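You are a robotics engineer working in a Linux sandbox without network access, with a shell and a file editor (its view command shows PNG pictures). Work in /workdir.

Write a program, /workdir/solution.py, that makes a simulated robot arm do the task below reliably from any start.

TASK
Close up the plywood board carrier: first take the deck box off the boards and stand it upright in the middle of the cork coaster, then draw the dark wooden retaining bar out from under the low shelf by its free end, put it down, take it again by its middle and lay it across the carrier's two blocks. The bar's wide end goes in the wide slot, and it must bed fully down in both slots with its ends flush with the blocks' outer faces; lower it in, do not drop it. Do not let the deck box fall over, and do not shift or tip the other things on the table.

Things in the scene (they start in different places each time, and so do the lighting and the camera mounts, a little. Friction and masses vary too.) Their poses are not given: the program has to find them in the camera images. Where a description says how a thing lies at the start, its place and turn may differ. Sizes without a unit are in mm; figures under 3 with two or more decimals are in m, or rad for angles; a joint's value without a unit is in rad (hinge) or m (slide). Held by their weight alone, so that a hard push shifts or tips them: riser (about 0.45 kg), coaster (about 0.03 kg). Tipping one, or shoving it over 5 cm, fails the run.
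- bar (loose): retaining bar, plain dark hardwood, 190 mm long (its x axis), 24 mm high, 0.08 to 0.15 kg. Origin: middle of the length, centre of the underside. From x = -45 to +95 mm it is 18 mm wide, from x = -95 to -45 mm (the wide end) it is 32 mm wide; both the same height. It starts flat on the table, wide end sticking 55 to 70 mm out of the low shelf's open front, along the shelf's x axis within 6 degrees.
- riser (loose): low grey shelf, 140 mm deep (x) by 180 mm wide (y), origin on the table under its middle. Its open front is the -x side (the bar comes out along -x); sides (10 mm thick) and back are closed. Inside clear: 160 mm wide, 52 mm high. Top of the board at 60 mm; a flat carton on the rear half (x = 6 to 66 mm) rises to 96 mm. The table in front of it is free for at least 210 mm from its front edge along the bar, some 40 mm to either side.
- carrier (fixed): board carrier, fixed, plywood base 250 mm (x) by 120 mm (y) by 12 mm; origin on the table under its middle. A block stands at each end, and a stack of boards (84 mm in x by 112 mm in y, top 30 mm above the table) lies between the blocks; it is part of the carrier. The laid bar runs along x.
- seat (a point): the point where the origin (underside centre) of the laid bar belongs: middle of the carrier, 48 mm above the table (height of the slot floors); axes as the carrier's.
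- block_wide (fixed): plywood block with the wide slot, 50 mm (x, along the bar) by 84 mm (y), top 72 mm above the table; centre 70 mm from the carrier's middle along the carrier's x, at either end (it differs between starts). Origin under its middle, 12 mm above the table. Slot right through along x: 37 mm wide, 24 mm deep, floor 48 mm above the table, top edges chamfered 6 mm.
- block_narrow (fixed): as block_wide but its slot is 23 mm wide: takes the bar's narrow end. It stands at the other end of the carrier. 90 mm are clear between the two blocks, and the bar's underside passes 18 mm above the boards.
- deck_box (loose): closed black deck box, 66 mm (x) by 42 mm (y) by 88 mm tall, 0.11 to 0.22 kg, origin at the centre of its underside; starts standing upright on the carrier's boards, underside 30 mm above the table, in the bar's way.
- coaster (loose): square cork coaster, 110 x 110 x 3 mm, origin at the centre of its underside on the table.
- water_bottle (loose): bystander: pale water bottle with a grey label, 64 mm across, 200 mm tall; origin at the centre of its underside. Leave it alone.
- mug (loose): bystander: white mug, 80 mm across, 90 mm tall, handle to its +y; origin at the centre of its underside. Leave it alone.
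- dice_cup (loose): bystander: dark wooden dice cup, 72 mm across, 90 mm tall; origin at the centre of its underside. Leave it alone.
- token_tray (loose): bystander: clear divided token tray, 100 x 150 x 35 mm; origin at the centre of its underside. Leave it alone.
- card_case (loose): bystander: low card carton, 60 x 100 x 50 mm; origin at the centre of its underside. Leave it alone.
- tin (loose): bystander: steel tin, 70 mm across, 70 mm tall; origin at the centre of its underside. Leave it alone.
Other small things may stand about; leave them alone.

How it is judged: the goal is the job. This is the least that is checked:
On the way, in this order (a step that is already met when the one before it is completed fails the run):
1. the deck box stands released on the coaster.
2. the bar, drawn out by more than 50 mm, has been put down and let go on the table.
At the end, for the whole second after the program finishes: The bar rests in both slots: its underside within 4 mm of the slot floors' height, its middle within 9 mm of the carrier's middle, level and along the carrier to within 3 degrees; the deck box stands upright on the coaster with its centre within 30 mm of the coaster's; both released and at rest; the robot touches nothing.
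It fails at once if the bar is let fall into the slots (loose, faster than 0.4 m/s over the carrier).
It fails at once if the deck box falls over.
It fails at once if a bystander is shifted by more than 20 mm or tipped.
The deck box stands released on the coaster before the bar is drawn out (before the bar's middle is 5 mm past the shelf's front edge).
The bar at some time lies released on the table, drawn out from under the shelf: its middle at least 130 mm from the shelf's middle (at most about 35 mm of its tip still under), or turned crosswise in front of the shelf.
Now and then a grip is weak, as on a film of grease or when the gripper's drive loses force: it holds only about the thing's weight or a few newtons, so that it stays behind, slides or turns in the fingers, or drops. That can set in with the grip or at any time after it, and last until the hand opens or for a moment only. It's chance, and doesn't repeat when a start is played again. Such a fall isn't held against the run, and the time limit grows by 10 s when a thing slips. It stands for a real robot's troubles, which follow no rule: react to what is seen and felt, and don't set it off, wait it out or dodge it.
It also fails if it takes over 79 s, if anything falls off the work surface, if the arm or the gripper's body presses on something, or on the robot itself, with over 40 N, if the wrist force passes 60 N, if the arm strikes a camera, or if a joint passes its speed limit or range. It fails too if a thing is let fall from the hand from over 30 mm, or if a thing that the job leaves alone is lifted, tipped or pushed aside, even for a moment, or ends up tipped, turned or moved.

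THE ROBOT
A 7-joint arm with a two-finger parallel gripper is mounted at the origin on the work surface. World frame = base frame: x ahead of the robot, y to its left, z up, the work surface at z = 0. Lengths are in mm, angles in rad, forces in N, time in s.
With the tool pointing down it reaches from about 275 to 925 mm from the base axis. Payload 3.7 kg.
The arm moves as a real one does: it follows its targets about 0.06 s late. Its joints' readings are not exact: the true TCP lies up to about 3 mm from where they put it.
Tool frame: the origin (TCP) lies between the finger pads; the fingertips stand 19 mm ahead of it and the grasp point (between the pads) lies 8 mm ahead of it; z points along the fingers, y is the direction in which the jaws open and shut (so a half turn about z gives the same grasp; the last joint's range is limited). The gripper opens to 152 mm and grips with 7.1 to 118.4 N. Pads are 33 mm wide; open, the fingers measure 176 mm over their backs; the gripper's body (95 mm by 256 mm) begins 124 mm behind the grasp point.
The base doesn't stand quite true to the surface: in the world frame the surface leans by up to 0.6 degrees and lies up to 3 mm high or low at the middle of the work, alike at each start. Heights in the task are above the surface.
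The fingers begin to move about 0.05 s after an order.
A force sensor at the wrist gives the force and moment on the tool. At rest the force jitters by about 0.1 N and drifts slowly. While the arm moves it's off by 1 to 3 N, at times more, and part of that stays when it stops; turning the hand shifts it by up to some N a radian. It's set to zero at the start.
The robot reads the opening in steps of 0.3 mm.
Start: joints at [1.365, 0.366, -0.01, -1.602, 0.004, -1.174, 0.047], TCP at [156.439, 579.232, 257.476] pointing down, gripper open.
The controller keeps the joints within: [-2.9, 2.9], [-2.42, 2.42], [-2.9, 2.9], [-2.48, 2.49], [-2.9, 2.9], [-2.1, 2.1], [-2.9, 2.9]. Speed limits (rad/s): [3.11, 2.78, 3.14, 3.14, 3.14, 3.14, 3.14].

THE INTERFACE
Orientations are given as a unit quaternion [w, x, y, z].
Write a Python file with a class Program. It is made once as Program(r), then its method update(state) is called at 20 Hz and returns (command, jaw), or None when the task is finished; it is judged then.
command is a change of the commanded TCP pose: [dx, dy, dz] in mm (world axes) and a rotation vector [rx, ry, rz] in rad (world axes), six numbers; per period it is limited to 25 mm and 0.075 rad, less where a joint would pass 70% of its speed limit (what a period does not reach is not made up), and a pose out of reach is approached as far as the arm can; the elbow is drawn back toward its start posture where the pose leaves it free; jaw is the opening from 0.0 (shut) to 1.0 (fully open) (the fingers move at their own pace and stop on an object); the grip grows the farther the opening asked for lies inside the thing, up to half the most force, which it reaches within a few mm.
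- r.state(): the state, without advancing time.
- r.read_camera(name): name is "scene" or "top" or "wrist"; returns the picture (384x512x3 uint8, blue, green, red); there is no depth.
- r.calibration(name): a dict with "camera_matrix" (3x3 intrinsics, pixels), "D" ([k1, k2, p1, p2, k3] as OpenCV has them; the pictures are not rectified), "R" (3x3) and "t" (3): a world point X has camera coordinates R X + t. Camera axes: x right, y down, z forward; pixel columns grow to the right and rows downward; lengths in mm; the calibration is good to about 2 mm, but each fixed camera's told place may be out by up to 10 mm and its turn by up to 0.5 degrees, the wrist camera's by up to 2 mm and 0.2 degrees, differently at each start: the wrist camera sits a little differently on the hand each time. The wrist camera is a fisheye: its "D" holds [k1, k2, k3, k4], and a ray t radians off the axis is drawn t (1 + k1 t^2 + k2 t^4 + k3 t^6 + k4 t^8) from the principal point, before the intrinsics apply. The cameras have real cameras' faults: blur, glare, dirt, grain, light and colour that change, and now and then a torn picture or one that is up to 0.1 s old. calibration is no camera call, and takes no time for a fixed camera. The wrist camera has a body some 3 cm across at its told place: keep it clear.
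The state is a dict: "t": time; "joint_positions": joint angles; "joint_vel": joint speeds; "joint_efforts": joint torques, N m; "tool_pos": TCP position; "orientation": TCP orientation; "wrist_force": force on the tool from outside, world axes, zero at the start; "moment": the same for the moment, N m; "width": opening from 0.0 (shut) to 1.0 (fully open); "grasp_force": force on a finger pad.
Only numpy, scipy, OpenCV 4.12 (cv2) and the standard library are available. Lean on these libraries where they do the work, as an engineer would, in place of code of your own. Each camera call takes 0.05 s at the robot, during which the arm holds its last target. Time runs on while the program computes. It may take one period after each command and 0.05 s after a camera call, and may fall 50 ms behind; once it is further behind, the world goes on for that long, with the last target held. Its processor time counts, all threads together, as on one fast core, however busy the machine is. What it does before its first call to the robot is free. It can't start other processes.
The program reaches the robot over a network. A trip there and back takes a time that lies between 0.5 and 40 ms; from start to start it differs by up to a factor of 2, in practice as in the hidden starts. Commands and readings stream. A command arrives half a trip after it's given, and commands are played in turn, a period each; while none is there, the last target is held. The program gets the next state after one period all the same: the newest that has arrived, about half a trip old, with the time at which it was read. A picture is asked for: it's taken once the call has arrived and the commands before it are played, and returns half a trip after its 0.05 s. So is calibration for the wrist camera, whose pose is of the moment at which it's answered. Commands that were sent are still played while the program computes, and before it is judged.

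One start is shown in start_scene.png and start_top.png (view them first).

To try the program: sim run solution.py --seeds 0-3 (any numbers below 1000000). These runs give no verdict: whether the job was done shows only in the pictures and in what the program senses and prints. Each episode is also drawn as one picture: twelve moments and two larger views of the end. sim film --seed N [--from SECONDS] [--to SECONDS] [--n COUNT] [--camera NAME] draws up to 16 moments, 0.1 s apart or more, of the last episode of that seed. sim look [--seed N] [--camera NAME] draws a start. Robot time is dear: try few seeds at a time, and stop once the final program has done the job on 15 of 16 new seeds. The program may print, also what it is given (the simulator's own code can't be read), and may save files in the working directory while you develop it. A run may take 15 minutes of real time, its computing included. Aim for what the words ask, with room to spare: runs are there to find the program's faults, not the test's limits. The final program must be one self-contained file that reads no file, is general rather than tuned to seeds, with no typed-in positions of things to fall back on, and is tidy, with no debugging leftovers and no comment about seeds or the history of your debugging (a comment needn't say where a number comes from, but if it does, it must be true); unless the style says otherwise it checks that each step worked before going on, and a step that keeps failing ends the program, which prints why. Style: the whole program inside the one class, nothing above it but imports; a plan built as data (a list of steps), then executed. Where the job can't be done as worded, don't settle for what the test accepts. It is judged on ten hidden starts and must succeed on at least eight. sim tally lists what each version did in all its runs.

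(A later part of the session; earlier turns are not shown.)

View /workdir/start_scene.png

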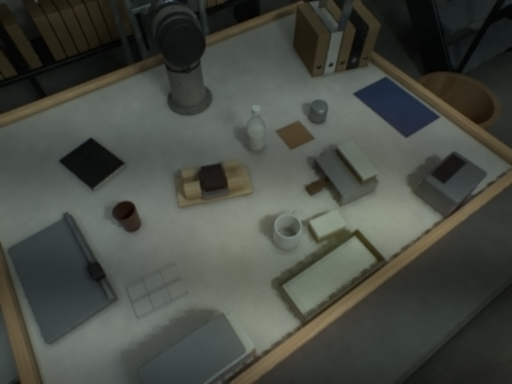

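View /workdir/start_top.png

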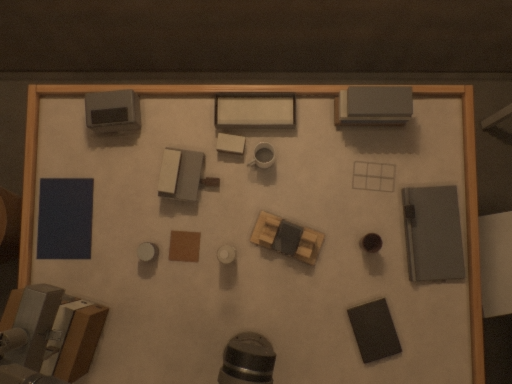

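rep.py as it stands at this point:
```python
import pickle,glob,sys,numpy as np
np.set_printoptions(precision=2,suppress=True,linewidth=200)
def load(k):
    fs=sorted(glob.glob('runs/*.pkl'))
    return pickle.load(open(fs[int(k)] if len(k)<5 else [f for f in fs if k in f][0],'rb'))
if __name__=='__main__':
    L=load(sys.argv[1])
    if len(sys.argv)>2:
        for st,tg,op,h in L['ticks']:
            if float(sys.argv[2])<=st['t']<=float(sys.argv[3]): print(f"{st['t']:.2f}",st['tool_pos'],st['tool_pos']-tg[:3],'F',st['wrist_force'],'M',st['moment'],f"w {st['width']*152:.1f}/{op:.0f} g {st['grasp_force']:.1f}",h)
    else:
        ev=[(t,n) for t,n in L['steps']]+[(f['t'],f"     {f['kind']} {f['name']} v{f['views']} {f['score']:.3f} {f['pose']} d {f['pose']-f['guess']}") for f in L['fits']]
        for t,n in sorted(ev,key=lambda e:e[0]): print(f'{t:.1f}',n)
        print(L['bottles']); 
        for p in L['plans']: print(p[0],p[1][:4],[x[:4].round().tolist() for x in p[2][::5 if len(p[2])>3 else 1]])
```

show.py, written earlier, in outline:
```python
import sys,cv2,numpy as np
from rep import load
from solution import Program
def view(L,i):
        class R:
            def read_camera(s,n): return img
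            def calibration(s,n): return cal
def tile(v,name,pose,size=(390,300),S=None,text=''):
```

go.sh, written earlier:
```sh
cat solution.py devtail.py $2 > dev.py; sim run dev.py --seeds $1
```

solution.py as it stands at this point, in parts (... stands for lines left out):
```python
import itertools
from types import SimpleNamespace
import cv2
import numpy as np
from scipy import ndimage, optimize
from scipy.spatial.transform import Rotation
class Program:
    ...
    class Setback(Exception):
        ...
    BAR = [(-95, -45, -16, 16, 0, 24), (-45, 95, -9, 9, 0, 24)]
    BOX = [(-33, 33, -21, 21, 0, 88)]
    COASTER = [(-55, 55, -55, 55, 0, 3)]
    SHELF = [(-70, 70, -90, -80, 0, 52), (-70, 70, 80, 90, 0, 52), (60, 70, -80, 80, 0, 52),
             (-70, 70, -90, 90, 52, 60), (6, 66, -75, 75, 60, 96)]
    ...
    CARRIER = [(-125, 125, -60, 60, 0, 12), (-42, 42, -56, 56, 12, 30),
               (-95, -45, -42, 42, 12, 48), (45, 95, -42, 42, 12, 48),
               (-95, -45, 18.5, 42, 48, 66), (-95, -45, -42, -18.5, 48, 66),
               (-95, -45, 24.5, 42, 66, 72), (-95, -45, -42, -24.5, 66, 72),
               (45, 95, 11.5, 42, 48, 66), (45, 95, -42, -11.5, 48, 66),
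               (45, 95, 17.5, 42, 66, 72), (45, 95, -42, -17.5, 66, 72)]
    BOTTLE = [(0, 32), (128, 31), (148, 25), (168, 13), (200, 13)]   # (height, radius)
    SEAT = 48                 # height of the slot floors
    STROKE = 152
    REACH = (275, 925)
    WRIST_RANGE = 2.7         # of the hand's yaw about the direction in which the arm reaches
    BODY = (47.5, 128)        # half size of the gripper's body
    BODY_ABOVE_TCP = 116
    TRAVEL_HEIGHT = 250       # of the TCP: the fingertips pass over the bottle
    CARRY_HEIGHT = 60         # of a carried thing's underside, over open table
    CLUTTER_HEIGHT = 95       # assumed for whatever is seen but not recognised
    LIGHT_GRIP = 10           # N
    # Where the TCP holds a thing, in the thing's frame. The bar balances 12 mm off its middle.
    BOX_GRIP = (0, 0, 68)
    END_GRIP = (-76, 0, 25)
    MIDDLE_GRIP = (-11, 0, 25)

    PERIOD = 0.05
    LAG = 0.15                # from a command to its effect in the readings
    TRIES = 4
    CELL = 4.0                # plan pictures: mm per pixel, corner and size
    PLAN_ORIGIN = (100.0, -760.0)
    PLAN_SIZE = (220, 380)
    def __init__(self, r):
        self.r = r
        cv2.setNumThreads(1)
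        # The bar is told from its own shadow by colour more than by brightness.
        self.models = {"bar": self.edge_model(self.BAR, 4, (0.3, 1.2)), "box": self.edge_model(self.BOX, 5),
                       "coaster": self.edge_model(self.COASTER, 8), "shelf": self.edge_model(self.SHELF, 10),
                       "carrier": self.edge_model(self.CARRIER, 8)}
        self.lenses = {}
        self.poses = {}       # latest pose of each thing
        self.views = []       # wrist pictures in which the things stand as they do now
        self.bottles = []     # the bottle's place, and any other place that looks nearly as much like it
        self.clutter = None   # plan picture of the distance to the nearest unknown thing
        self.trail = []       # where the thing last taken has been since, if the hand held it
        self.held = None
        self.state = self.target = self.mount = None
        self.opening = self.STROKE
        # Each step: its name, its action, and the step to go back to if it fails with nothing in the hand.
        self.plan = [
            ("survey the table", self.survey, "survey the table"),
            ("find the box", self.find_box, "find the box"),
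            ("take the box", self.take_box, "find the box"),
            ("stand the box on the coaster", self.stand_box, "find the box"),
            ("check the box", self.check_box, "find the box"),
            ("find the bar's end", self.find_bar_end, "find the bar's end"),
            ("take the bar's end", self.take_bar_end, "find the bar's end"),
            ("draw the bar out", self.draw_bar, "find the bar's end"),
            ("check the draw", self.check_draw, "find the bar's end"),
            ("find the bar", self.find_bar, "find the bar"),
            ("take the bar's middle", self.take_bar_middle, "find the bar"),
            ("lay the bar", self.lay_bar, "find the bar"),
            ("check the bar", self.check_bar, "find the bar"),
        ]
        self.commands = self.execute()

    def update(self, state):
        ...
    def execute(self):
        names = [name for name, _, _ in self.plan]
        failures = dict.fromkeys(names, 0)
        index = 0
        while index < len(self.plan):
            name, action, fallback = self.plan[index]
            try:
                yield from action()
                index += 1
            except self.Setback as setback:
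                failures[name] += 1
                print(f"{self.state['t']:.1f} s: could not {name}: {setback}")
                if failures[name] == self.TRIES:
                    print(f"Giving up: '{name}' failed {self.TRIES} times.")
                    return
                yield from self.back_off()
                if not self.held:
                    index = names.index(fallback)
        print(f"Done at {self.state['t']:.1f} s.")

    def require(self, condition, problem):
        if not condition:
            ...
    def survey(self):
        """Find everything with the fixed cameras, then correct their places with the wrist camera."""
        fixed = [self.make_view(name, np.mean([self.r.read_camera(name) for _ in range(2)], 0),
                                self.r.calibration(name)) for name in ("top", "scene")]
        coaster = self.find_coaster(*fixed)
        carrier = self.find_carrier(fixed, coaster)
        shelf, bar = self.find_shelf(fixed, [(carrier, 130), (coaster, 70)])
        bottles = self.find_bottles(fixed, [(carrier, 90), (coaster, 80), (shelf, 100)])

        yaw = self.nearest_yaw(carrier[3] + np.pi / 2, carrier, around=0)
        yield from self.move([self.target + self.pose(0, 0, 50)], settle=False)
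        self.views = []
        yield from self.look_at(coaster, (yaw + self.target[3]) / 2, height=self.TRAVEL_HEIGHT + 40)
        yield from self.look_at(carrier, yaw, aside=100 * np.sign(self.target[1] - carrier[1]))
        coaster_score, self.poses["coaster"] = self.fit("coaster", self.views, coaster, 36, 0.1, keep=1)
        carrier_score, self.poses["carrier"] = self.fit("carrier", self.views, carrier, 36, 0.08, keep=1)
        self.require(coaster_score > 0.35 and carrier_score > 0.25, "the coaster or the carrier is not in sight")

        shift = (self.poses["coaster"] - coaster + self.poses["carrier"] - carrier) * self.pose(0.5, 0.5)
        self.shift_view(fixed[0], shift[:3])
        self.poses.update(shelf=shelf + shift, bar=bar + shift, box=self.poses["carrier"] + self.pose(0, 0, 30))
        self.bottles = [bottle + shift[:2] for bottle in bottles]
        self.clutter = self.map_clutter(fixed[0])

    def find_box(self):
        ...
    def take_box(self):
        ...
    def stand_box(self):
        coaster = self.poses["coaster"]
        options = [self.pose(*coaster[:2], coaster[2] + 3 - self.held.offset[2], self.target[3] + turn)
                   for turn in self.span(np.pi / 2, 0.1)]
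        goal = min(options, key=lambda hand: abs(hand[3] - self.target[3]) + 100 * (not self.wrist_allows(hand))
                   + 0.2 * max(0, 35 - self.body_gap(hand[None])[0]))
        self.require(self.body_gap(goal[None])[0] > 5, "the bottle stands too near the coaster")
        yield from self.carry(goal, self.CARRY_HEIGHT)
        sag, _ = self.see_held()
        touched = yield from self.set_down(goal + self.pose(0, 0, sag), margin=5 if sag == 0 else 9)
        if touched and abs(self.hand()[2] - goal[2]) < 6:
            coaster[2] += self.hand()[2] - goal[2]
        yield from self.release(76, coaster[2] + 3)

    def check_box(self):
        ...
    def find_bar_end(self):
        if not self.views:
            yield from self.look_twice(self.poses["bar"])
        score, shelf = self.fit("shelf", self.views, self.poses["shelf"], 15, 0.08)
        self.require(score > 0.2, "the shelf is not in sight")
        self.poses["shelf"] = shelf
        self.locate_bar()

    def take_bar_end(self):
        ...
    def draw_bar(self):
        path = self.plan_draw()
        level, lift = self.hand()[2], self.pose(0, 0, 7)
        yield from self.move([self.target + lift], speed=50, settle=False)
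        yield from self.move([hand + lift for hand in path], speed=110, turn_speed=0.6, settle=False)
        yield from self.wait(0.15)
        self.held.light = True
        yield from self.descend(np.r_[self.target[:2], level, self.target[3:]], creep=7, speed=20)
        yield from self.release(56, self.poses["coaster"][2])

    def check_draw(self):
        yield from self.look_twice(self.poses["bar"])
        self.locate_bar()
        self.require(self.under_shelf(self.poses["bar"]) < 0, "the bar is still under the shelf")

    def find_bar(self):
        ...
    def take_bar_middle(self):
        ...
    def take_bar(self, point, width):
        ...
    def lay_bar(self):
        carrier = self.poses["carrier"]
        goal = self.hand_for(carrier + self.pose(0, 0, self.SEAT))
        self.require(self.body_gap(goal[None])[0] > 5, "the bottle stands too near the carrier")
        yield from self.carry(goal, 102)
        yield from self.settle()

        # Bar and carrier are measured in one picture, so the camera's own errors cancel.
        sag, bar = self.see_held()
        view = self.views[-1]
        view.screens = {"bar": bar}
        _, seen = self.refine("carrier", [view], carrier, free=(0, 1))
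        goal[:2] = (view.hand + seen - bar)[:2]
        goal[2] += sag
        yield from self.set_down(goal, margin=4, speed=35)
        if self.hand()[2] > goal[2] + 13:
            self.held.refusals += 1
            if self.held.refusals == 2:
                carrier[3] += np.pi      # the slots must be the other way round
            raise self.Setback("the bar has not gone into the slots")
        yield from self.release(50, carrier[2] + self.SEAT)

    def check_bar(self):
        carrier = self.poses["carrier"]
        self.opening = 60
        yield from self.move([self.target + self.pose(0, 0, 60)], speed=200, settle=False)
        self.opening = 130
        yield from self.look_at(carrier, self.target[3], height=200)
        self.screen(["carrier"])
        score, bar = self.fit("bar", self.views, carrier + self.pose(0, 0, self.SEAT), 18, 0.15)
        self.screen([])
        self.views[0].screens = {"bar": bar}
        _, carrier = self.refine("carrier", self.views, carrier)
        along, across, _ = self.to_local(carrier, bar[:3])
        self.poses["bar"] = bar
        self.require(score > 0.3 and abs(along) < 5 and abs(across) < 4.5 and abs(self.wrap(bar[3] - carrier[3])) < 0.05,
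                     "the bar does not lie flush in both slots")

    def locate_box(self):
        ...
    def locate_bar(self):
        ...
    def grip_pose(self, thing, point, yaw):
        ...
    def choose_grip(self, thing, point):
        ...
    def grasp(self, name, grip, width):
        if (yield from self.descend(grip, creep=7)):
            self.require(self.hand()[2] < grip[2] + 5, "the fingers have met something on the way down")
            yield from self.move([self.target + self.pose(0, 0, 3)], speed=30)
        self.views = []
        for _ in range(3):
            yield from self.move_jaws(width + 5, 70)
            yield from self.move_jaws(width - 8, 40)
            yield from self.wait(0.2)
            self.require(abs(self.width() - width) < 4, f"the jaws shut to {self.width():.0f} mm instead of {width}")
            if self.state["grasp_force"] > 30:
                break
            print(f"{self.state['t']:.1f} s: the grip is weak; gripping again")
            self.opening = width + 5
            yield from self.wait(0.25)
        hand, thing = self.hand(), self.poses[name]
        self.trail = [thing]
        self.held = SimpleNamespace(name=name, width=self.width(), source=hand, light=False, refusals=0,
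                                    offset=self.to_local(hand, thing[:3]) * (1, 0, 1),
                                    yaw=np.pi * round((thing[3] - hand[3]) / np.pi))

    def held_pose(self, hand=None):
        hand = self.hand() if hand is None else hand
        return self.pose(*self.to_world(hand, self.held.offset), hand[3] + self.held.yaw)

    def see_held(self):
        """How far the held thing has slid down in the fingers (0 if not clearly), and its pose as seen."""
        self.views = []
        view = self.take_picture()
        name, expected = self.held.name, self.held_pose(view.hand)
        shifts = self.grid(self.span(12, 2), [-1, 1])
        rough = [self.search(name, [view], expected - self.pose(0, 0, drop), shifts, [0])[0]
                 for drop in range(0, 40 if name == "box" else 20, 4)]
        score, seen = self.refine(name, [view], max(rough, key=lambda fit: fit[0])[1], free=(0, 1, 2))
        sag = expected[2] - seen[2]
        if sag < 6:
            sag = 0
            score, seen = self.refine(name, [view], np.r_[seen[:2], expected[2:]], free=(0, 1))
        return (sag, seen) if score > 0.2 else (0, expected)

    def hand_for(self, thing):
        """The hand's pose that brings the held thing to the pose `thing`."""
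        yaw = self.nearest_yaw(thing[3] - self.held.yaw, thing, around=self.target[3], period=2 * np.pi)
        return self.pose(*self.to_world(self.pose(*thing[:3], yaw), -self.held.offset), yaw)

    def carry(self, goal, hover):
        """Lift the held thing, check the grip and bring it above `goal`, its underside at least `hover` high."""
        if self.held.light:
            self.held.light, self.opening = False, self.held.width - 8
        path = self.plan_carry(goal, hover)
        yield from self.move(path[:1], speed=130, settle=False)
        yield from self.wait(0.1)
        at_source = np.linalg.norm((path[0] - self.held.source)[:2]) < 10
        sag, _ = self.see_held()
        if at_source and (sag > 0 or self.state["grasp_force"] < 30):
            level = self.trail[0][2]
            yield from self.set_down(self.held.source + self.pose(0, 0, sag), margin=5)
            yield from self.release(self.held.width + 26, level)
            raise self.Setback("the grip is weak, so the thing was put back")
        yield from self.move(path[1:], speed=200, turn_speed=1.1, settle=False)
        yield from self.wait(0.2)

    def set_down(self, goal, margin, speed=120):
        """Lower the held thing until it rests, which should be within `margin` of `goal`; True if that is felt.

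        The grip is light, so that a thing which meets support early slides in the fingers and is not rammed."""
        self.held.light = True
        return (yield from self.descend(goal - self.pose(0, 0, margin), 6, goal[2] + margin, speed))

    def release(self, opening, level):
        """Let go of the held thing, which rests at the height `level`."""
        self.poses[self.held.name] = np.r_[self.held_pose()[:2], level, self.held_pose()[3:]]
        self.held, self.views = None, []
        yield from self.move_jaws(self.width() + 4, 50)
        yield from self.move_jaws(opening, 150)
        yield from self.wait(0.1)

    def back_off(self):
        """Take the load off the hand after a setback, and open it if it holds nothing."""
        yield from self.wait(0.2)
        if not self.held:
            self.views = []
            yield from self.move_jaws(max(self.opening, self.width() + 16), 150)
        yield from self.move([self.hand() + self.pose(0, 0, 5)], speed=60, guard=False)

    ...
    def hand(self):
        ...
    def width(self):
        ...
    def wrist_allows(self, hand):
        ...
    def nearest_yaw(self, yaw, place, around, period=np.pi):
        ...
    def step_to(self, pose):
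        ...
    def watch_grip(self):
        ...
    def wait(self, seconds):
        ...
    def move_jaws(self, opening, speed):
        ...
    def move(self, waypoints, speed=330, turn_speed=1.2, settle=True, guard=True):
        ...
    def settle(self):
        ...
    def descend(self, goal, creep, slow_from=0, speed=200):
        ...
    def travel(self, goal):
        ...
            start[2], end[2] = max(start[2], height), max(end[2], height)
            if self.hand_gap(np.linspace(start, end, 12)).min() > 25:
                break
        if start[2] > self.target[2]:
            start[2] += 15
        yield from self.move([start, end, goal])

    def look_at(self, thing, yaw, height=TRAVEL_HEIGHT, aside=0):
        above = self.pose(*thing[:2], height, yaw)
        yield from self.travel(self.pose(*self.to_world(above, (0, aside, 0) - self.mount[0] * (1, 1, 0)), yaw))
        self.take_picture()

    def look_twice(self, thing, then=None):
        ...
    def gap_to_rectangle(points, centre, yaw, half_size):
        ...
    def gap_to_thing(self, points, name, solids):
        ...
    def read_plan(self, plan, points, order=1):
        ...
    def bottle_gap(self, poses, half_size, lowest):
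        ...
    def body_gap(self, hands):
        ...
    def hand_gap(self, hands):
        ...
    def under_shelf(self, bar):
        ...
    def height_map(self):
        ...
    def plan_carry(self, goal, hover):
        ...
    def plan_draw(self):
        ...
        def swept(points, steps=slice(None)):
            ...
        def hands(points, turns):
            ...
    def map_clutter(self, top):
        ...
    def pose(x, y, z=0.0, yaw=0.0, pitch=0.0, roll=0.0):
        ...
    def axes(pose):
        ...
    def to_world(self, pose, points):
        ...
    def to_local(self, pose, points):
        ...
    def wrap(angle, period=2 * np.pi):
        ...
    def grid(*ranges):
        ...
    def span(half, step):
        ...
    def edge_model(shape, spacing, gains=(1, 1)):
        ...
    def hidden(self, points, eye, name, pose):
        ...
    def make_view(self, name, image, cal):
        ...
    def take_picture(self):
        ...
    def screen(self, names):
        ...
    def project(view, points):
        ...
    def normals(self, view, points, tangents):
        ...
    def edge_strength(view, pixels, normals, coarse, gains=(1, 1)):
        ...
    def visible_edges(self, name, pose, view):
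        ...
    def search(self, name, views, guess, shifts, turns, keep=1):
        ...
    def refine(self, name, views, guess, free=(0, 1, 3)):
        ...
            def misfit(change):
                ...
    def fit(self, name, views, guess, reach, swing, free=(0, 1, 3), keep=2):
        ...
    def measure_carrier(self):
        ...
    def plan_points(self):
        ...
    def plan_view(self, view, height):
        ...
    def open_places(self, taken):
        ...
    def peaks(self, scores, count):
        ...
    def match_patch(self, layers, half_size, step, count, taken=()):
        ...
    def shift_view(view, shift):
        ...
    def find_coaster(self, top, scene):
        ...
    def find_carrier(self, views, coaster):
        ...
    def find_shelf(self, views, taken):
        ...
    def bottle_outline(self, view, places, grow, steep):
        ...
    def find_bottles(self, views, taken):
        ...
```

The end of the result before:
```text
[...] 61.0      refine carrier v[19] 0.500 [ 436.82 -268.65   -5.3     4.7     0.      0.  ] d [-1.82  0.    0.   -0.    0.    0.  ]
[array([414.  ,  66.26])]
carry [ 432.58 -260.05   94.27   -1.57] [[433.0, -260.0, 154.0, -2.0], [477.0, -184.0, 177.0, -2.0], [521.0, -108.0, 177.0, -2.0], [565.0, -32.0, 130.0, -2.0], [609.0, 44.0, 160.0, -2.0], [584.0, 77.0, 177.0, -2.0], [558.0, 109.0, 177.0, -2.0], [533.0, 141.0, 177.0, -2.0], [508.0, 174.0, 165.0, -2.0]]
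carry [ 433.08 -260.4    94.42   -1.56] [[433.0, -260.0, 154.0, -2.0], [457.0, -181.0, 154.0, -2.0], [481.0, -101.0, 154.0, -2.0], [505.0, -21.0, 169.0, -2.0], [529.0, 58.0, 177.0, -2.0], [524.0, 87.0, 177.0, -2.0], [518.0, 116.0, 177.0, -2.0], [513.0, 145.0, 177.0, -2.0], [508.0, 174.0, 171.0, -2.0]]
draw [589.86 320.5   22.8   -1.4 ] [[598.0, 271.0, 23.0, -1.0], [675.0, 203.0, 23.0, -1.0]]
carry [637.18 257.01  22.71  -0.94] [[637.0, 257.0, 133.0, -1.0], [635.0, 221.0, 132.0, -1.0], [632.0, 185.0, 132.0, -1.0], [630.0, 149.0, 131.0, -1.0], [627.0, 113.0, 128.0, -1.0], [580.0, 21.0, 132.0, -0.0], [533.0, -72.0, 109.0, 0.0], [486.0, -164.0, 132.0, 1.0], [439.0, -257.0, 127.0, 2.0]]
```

```bash
cd /workdir; cat > grips.py <<'E'
import glob,pickle,sys,numpy as np
n=0
for f in sorted(glob.glob('runs/*.pkl'))[-int(sys.argv[1]):]:
    T=pickle.load(open(f,'rb'))['ticks']; print(f)
    seg=[]
    for i,(st,tg,op,h) in enumerate(T):
        w=st['width']*152
        on=i>3 and max(x[2] for x in T[i-3:i+1])<w-2 and abs(T[i-2][0]['width']*152-w)<1 and w>14
        if on: seg.append((st['t'],st['grasp_force'],w,st['tool_pos'][2]))
        elif seg:
            g=np.array(seg); n+=1
            if g[:,1].min()<50: print('   ',f'{g[0,0]:.1f}-{g[-1,0]:.1f} w{g[0,2]:.0f}',' '.join(f'{x:.0f}' for x in g[:70,1]))
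            seg=[]
print(n)
E
python3 grips.py 9; python3 rep.py 163527 55.5 59.5 | cut -c1-150 | awk 'NR%2'; python3 show.py 163270 bar,box 5 35
```

View /workdir/m.png

```text
runs/1799224228.948.pkl
runs/1799224390.844.pkl
    11.4-12.9 w42 59 59 59 59 59 59 59 59 59 59 59 59 59 59 59 59 59 37 25 24 24 24 24 24 24 24 59 59 59 59 59
runs/1799224519.661.pkl
    25.8-28.2 w32 59 59 44 11 8 8 8 8 8 8 8 8 8 8 8 8 8 8 8 8 8 8 8 8 8 8 8 8 8 8 8 8 8 8 8 8 8 8 8 8 8 8 8 8 8 8 8 8 8
runs/1799224519.678.pkl
    54.1-54.4 w18 59 59 14 3 2 2 2
    54.6-54.6 w24 2
runs/1799224519.714.pkl
runs/1799224850.163264.pkl
    24.9-25.0 w32 59 59 19 6
    36.3-36.4 w18 59 59 11 4
    76.7-76.8 w18 59 59 17 12
runs/1799224850.163270.pkl
    11.6-15.8 w42 59 59 50 48 48 48 48 48 48 48 48 48 48 48 48 48 48 48 48 48 48 48 48 48 48 48 48 48 48 48 48 48 48 48 48 48 48 48 48 48 48 48 48 48 48 48 48 48 48 48 48 48 48 48 48 48 48 48 48 48 48 48 48 48 48 48 48 48 48 48
runs/1799224850.163274.pkl
    11.7-11.9 w42 59 59 41 30
    49.6-49.8 w32 59 59 27 24
runs/1799224850.163527.pkl
    38.7-38.8 w32 59 61 15 4
38
55.54 [ 438.97 -256.66  128.37] [0.15 0.39 1.  ] F [-0.02 -0.08 -1.52] M [-0.    0.02  0.  ] w 17.6/10 g 59.2 bar
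55.73 [ 439.03 -256.66  128.05] [0.57 1.41 3.93] F [ 0.2  -0.23 -0.88] M [-0.02  0.01 -0.01] w 17.6/17 g 59.2 bar
55.83 [ 437.89 -256.55  126.5 ] [-0.39  2.02  5.88] F [-0.97  0.21 -0.63] M [0.07 0.1  0.01] w 17.9/17 g 43.4 bar
55.92 [ 438.3  -258.06  123.02] [0.11 0.76 5.9 ] F [ 0.1  -0.12 -0.58] M [-0.04  0.    0.01] w 17.9/17 g 24.2 bar
56.02 [ 439.48 -259.19  119.54] [ 1.32 -0.25  5.92] F [-0.17 -0.18 -1.22] M [-0.01  0.01  0.01] w 17.9/17 g 21.2 bar
56.12 [ 440.81 -259.88  116.46] [ 2.68 -0.88  6.34] F [ 0.58 -0.02 -1.23] M [-0.01  0.01  0.01] w 17.9/18 g 18.3 bar
56.23 [ 441.98 -260.46  113.45] [ 3.85 -1.43  6.83] F [ 1.48 -0.69 -0.88] M [-0.06 -0.11 -0.01] w 17.9/18 g 15.7 bar
56.33 [ 440.76 -259.85  109.38] [ 2.64 -0.81  6.26] F [-0.08  0.09 -1.62] M [-0.    0.03 -0.01] w 17.9/18 g 13.8 bar
56.42 [ 439.57 -259.24  105.3 ] [ 1.45 -0.19  5.68] F [ 0.45 -0.28 -1.48] M [-0.01  0.03 -0.01] w 17.9/18 g 12.6 bar
56.52 [ 439.   -258.99  101.5 ] [0.88 0.06 5.38] F [-0.2  -0.29 -1.18] M [-0.    0.02  0.01] w 17.9/18 g 11.8 bar
56.62 [ 438.72 -258.85   97.86] [0.6  0.21 5.24] F [ 0.12 -0.52 -1.12] M [-0.    0.02 -0.01] w 17.9/18 g 11.2 bar
56.73 [ 438.54 -258.72   94.24] [0.42 0.34 5.12] F [ 0.56 -0.39 -1.16] M [0.01 0.01 0.  ] w 17.9/18 g 10.8 bar
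56.83 [ 438.46 -258.72   90.71] [0.35 0.34 4.46] F [ 0.44 -0.19 -1.2 ] M [ 0. -0. -0.] w 17.9/18 g 10.6 bar
56.92 [ 438.29 -258.65   87.46] [0.17 0.4  3.21] F [ 0.   -0.05 -1.51] M [-0.01 -0.01  0.  ] w 17.9/18 g 10.4 bar
57.02 [ 438.23 -258.59   85.15] [0.11 0.47 2.26] F [ 0.03 -0.14 -1.03] M [ 0.    0.01 -0.01] w 17.9/18 g 10.3 bar
57.12 [ 438.25 -258.63   83.73] [0.13 0.43 1.81] F [ 0.17 -0.23 -1.05] M [-0.01  0.01  0.01] w 17.9/18 g 10.2 bar
57.23 [ 438.09 -258.54   82.72] [-0.02  0.52  1.49] F [ 0.04 -0.19 -0.72] M [-0.01  0.    0.02] w 17.9/18 g 10.1 bar
57.33 [ 437.79 -258.39   81.92] [-0.32  0.66  1.28] F [ 0.24 -0.35 -0.97] M [-0.01 -0.03  0.01] w 17.9/18 g 10.1 bar
57.42 [ 437.43 -258.19   81.16] [-0.69  0.87  1.13] F [ 0.31 -0.36 -1.39] M [-0.02 -0.    0.01] w 17.9/18 g 10.1 bar
57.52 [ 437.09 -258.04   80.42] [-1.02  1.01  0.99] F [ 0.33 -0.06 -1.1 ] M [-0.02 -0.   -0.01] w 17.9/18 g 10.0 bar
57.62 [ 436.76 -257.84   79.65] [-1.36  1.21  0.82] F [ 0.07 -0.2  -1.38] M [-0.01  0.    0.  ] w 17.9/18 g 10.0 bar
57.73 [ 436.46 -257.7    78.9 ] [-1.65  1.36  0.67] F [-0.01  0.1  -0.96] M [ 0. -0.  0.] w 17.9/18 g 10.0 bar
57.83 [ 436.15 -257.55   78.14] [-1.97  1.51  0.51] F [ 0.51 -0.13 -1.39] M [-0.01 -0.07 -0.03] w 17.9/18 g 10.0 bar
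57.92 [ 436.08 -257.44   77.46] [-2.04  1.62  0.42] F [ 1.52 -0.56 -0.77] M [-0.02 -0.27 -0.08] w 17.9/18 g 10.0 bar
58.02 [ 436.12 -257.35   76.85] [-2.    1.7   0.41] F [ 1.03  0.35 -1.12] M [ 0.06 -0.2  -0.07] w 17.9/18 g 9.8 bar
58.12 [ 436.49 -257.79   76.62] [-1.63  1.27  0.79] F [ 0.23 -0.29 -1.05] M [-0.02 -0.01  0.  ] w 17.9/18 g 9.9 bar
58.23 [ 437.33 -258.24   76.31] [-0.79  0.81  1.08] F [ 0.2  -0.22 -1.18] M [-0.03 -0.02  0.02] w 17.9/18 g 9.9 bar
58.33 [ 437.82 -258.42   75.88] [-0.29  0.63  1.24] F [ 0.5  -0.25 -1.22] M [-0.01  0.   -0.  ] w 17.9/18 g 9.9 bar
58.42 [ 438.03 -258.52   75.37] [-0.08  0.54  1.34] F [ 0.1  -0.37 -1.27] M [ 0.02  0.01 -0.02] w 17.9/18 g 10.0 bar
58.52 [ 438.12 -258.57   74.81] [0.01 0.49 1.37] F [ 0.07 -0.19 -1.  ] M [-0.    0.01  0.01] w 17.9/18 g 10.0 bar
58.62 [ 438.21 -258.63   74.26] [0.09 0.43 1.42] F [-0.   -0.13 -0.84] M [ 0.    0.01 -0.  ] w 17.9/18 g 10.0 bar
58.73 [ 438.27 -258.62   73.68] [0.15 0.44 1.44] F [ 0.24 -0.04 -0.99] M [-0.01  0.02 -0.  ] w 17.9/18 g 10.0 bar
58.83 [ 438.27 -258.64   73.07] [0.16 0.41 1.44] F [ 0.1   0.01 -0.84] M [-0.01  0.01  0.  ] w 17.9/18 g 10.0 bar
58.92 [ 438.3  -258.63   72.48] [ 0.   0.  -1.5] F [ 0.11 -0.04 -1.02] M [-0.    0.01  0.01] w 17.9/18 g 10.0 bar
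59.02 [ 438.7  -258.74   72.45] [ 0.4  -0.11 -1.53] F [-0.05 -0.07 -0.86] M [-0.02  0.03  0.01] w 17.9/22 g 10.0 None
59.12 [ 440.05 -259.07   73.11] [ 1.75 -0.44 -0.87] F [ 0.71 -0.03  0.22] M [ 0.   -0.01  0.01] w 20.5/36 g 0.0 None
59.23 [ 439.86 -258.93   73.32] [ 1.56 -0.3  -0.66] F [-0.17 -0.09 -0.33] M [ 0.    0.02 -0.01] w 29.5/50 g 0.0 None
59.33 [ 438.96 -258.49   73.47] [ 0.65  0.14 -0.51] F [-0.13 -0.11  0.17] M [-0.01  0.01 -0.  ] w 43.0/50 g 0.0 None
59.42 [ 438.7  -258.35   73.7 ] [ 0.39  0.28 -1.71] F [0.04 0.02 0.  ] M [-0.01  0.01 -0.  ] w 49.2/60 g 0.0 None
```

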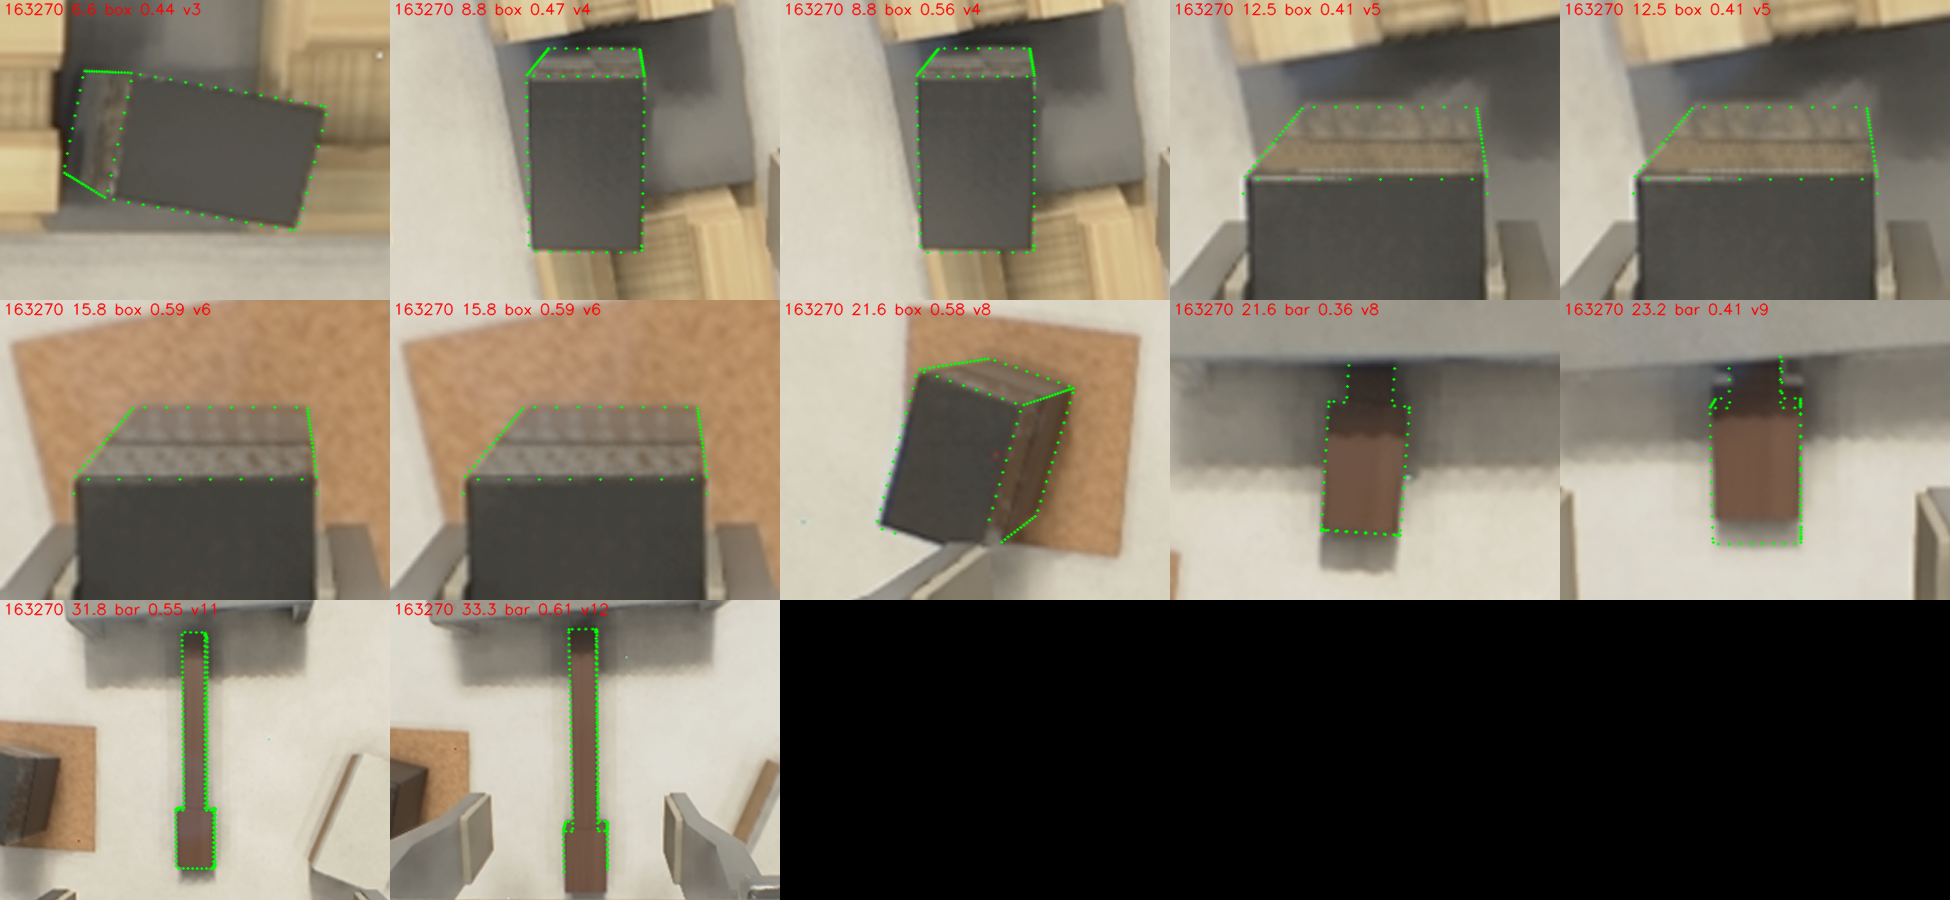

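```bash
cd /workdir; cat > e3.py <<'E'
exec(open('ed.py').read())
rep("    LIGHT_GRIP = 10           # N\n","    FULL_GRIP, LIGHT_GRIP = 59.2, 10   # N\n")
rep("(0.3, 1.2)","(0.12, 1.3)")
sub("        self.views = []\n        for _ in range(3):","    def hand_for",'''        for _ in range(3):
            yield from self.move_jaws(width + 5, 100)
            yield from self.move_jaws(width - 8, 45)
            yield from self.wait(0.2)
            self.require(abs(self.width() - width) < 4, f"the jaws shut to {self.width():.0f} mm instead of {width}")
            if self.grip_is_firm():
                break
            print(f"{self.state['t']:.1f} s: the grip is weak; gripping again")
            self.opening = width + 5
            yield from self.wait(0.25)
        hand, thing = self.hand(), self.poses[name]
        self.trail = [thing]
        self.held = SimpleNamespace(name=name, width=self.width(), source=hand, light=False, refusals=0, first_look=None,
                                    offset=self.to_local(hand, thing[:3]) * (1, 0, 1),
                                    yaw=np.pi * round((thing[3] - hand[3]) / np.pi))

    def grip_is_firm(self):
        return self.state["grasp_force"] > 0.9 * self.FULL_GRIP

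    def held_pose(self, hand=None):
        hand = self.hand() if hand is None else hand
        return self.pose(*self.to_world(hand, self.held.offset), hand[3] + self.held.yaw)

    def see_held(self):
        """How far the held thing has slid down in the fingers since the first look, and its pose as seen."""
        self.views = []
        view = self.take_picture()
        name, expected = self.held.name, self.held_pose(view.hand)
        shifts = self.grid(self.span(12, 2), [-1, 1])
        rough = [self.search(name, [view], expected - self.pose(0, 0, drop), shifts, [0])[0]
                 for drop in range(0, 40 if name == "box" else 24, 4)]
        score, seen = self.refine(name, [view], max(rough, key=lambda fit: fit[0])[1], free=(0, 1, 2))
        if score < 0.25:
            return 0, expected
        if self.held.first_look is None:
            self.held.first_look = expected[2] - seen[2]
        sag = expected[2] - seen[2] - self.held.first_look
        if sag > 8:
            return sag, seen
        return 0, self.refine(name, [view], np.r_[seen[:2], expected[2:]], free=(0, 1))[1]

''')
sub("    def carry(","    def release(",'''    def carry(self, goal, hover):
        """Lift the held thing, check the grip and bring it above `goal`, its underside at least `hover` high."""
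        held = self.held
        held.light, self.opening = False, held.width - 8
        path = self.plan_carry(goal, hover)
        fresh = held.first_look is None
        if fresh:
            self.see_held()
        yield from self.move([np.r_[self.target[:2], min(path[0][2], self.target[2] + 55), self.target[3:]]],
                             speed=130, settle=False)
        yield from self.wait(0.1)
        sag, _ = self.see_held()
        if fresh and (sag > 0 or not self.grip_is_firm()):
            yield from self.set_down(held.source, sag)
            yield from self.release(held.width + 14, self.trail[0][2])
            yield from self.grasp(held.name, held.source, round(held.width))
            raise self.Setback("the grip gave way on lifting, so it was renewed")
        yield from self.move(path, speed=200, turn_speed=1.1, settle=False)
        yield from self.wait(0.2)

    def set_down(self, goal, sag, speed=120):
        """Lower the held thing until it rests, at about the hand pose `goal`; True if that is felt.

        A firm grip is lightened, so that a thing which meets support early slides in it and is not rammed."""
        self.held.light = self.grip_is_firm()
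        return (yield from self.descend(goal - self.pose(0, 0, 7), 9, goal[2] + 4 + sag, speed))

''')
rep("        touched = yield from self.set_down(goal + self.pose(0, 0, sag), margin=5 if sag == 0 else 9)","        touched = yield from self.set_down(goal, sag)")
rep('''        goal[2] += sag
        yield from self.set_down(goal, margin=4, speed=35)
        if self.hand()[2] > goal[2] + 13:''','''        yield from self.set_down(goal, sag, speed=40)
        if self.hand()[2] > goal[2] + sag + 13:''')
rep("        self.held.light = True\n        yield from self.descend(np.r_","        self.held.light = self.grip_is_firm()\n        yield from self.descend(np.r_")
rep('''        yield from self.look_twice(self.poses["bar"])
        self.locate_bar()
        self.require(self.under''','''        yield from self.rise()
        yield from self.look_at(self.poses["bar"], self.target[3], height=190)
        self.locate_bar()
        self.require(self.under''')
rep('''        self.opening = 60
        yield from self.move([self.target + self.pose(0, 0, 60)], speed=200, settle=False)
        self.opening = 130
''','''        yield from self.rise()
''')
rep('''        self.views = []
        yield from self.move([self.target + self.pose(0, 0, max(0, 125 - self.target[2]))], speed=200, settle=False)
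        self.opening = 130
''','''        yield from self.rise()
''')
rep('''    def look_at(''','''    def rise(self):
        """Go straight up, clear of what was put down, and open the fingers out of the camera's way."""
        self.views = []
        yield from self.move([np.r_[self.target[:2], max(self.target[2], 140), self.target[3:]]], speed=250, settle=False)
        self.opening = 120

    def look_at(''')
rep("        self.screen([])\n","")
rep('''        if not self.held:
            self.views = []
            yield from self.move_jaws(max(self.opening, self.width() + 16), 150)
        yield from self.move([self.hand() + self.pose(0, 0, 5)], speed=60, guard=False)
''','''        if not self.held:
            self.views = []
            yield from self.move_jaws(max(self.opening, self.width() + 16), 150)
        if np.linalg.norm(self.state["wrist_force"]) > 8:
            yield from self.move([self.hand() + self.pose(0, 0, 8)], speed=60, guard=False)
''')
rep('''            name, action, fallback = self.plan[index]
            try:
                yield from action()
                index += 1
''','''            name, action, fallback = self.plan[index]
            try:
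                if failed:
                    failed = False
                    yield from self.back_off()
                yield from action()
                index += 1
''')
rep("                yield from self.back_off()\n                if not self.held:\n                    index","                failed = True\n                if not self.held:\n                    index")
rep("        index = 0\n","        index, failed = 0, False\n")
save()
E
python3 e3.py; cat > cl.py <<'E'
from show import *
o=[]
for k in sys.argv[1].split(','):
    L=load(k); v=view(L,0); pts=P.plan_points()
    px=P.project(v,np.c_[pts,0*pts[:,0]+25]).reshape(*P.PLAN_SIZE,2)
    im=cv2.remap(v.image,px,None,cv2.INTER_CUBIC); im=np.clip(im/np.median(im)*150,0,255).astype(np.uint8)
    im[L['clutter']==0,2]=255
    im=np.ascontiguousarray(cv2.resize(im[::-1,::-1],None,fx=2.5,fy=2.5))
    xy=lambda p:(int((379-(p[1]+760)/4)*2.5),int((219-(p[0]-100)/4)*2.5))
    for kind,t,path,_ in L['plans']:
        for p in path: cv2.circle(im,xy(p),2,(0,255,0) if kind=='carry' else (255,0,0),-1)
    for b in L['bottles']: cv2.circle(im,xy(b),20,(255,0,0),1)
    o.append(im)
sheet(o,2)
E
python3 cl.py -1,-2,-3,-4; sh go.sh 6-9
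```

View /workdir/m.png

```text
seed 6: ran (98.46 s, 3.47 s of it while the program computed)
  peaks (forces smoothed over 0.04 s; joint_speed as a share of its limit): {'wrist_N': 19.25, 'joint_speed': 0.25}
  printed:
    /workdir/runs/1799225049.925751.pkl
    32.4 s: the grip is weak; gripping again
    41.4 s: could not check the bar: the bar does not lie flush in both slots
    55.2 s: could not check the bar: the bar does not lie flush in both slots
    66.8 s: could not lay the bar: the grip gave way on lifting, so it was renewed
    72.1 s: could not lay the bar: the grip gave way on lifting, so it was renewed
    78.0 s: could not lay the bar: the grip gave way on lifting, so it was renewed
    85.1 s: could not check the bar: the bar does not lie flush in both slots
    97.1 s: could not lay the bar: the grip gave way on lifting, so it was renewed
    Giving up: 'lay the bar' failed 4 times.
seed 7: stopped at 79.00 s: out of time (79.0 s, 1.88 s of it while the program computed)
  peaks (forces smoothed over 0.04 s; joint_speed as a share of its limit): {'wrist_N': 19.0, 'joint_speed': 0.42}
  printed:
    /workdir/runs/1799225049.853363.pkl
    11.6 s: the grip is weak; gripping again
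    47.2 s: could not check the bar: the bar does not lie flush in both slots
    60.4 s: could not check the bar: the bar does not lie flush in both slots
    73.2 s: could not check the bar: the bar does not lie flush in both slots
seed 8: ran (45.88 s, 1.33 s of it while the program computed)
  peaks (forces smoothed over 0.04 s; joint_speed as a share of its limit): {'wrist_N': 16.97, 'joint_speed': 0.46}
  printed:
    /workdir/runs/1799225049.919881.pkl
    Done at 44.5 s.
seed 9: ran (41.8 s, 1.35 s of it while the program computed)
  peaks (forces smoothed over 0.04 s; joint_speed as a share of its limit): {'wrist_N': 18.72, 'joint_speed': 0.27}
  printed:
    /workdir/runs/1799225049.916029.pkl
    Done at 40.4 s.
seed 6 drawn, picture: /workdir/pics/film_30_6.png
seed 7 drawn, picture: /workdir/pics/film_30_7.png
seed 8 drawn, picture: /workdir/pics/film_30_8.png
seed 9 drawn, picture: /workdir/pics/film_30_9.png
4 run
```

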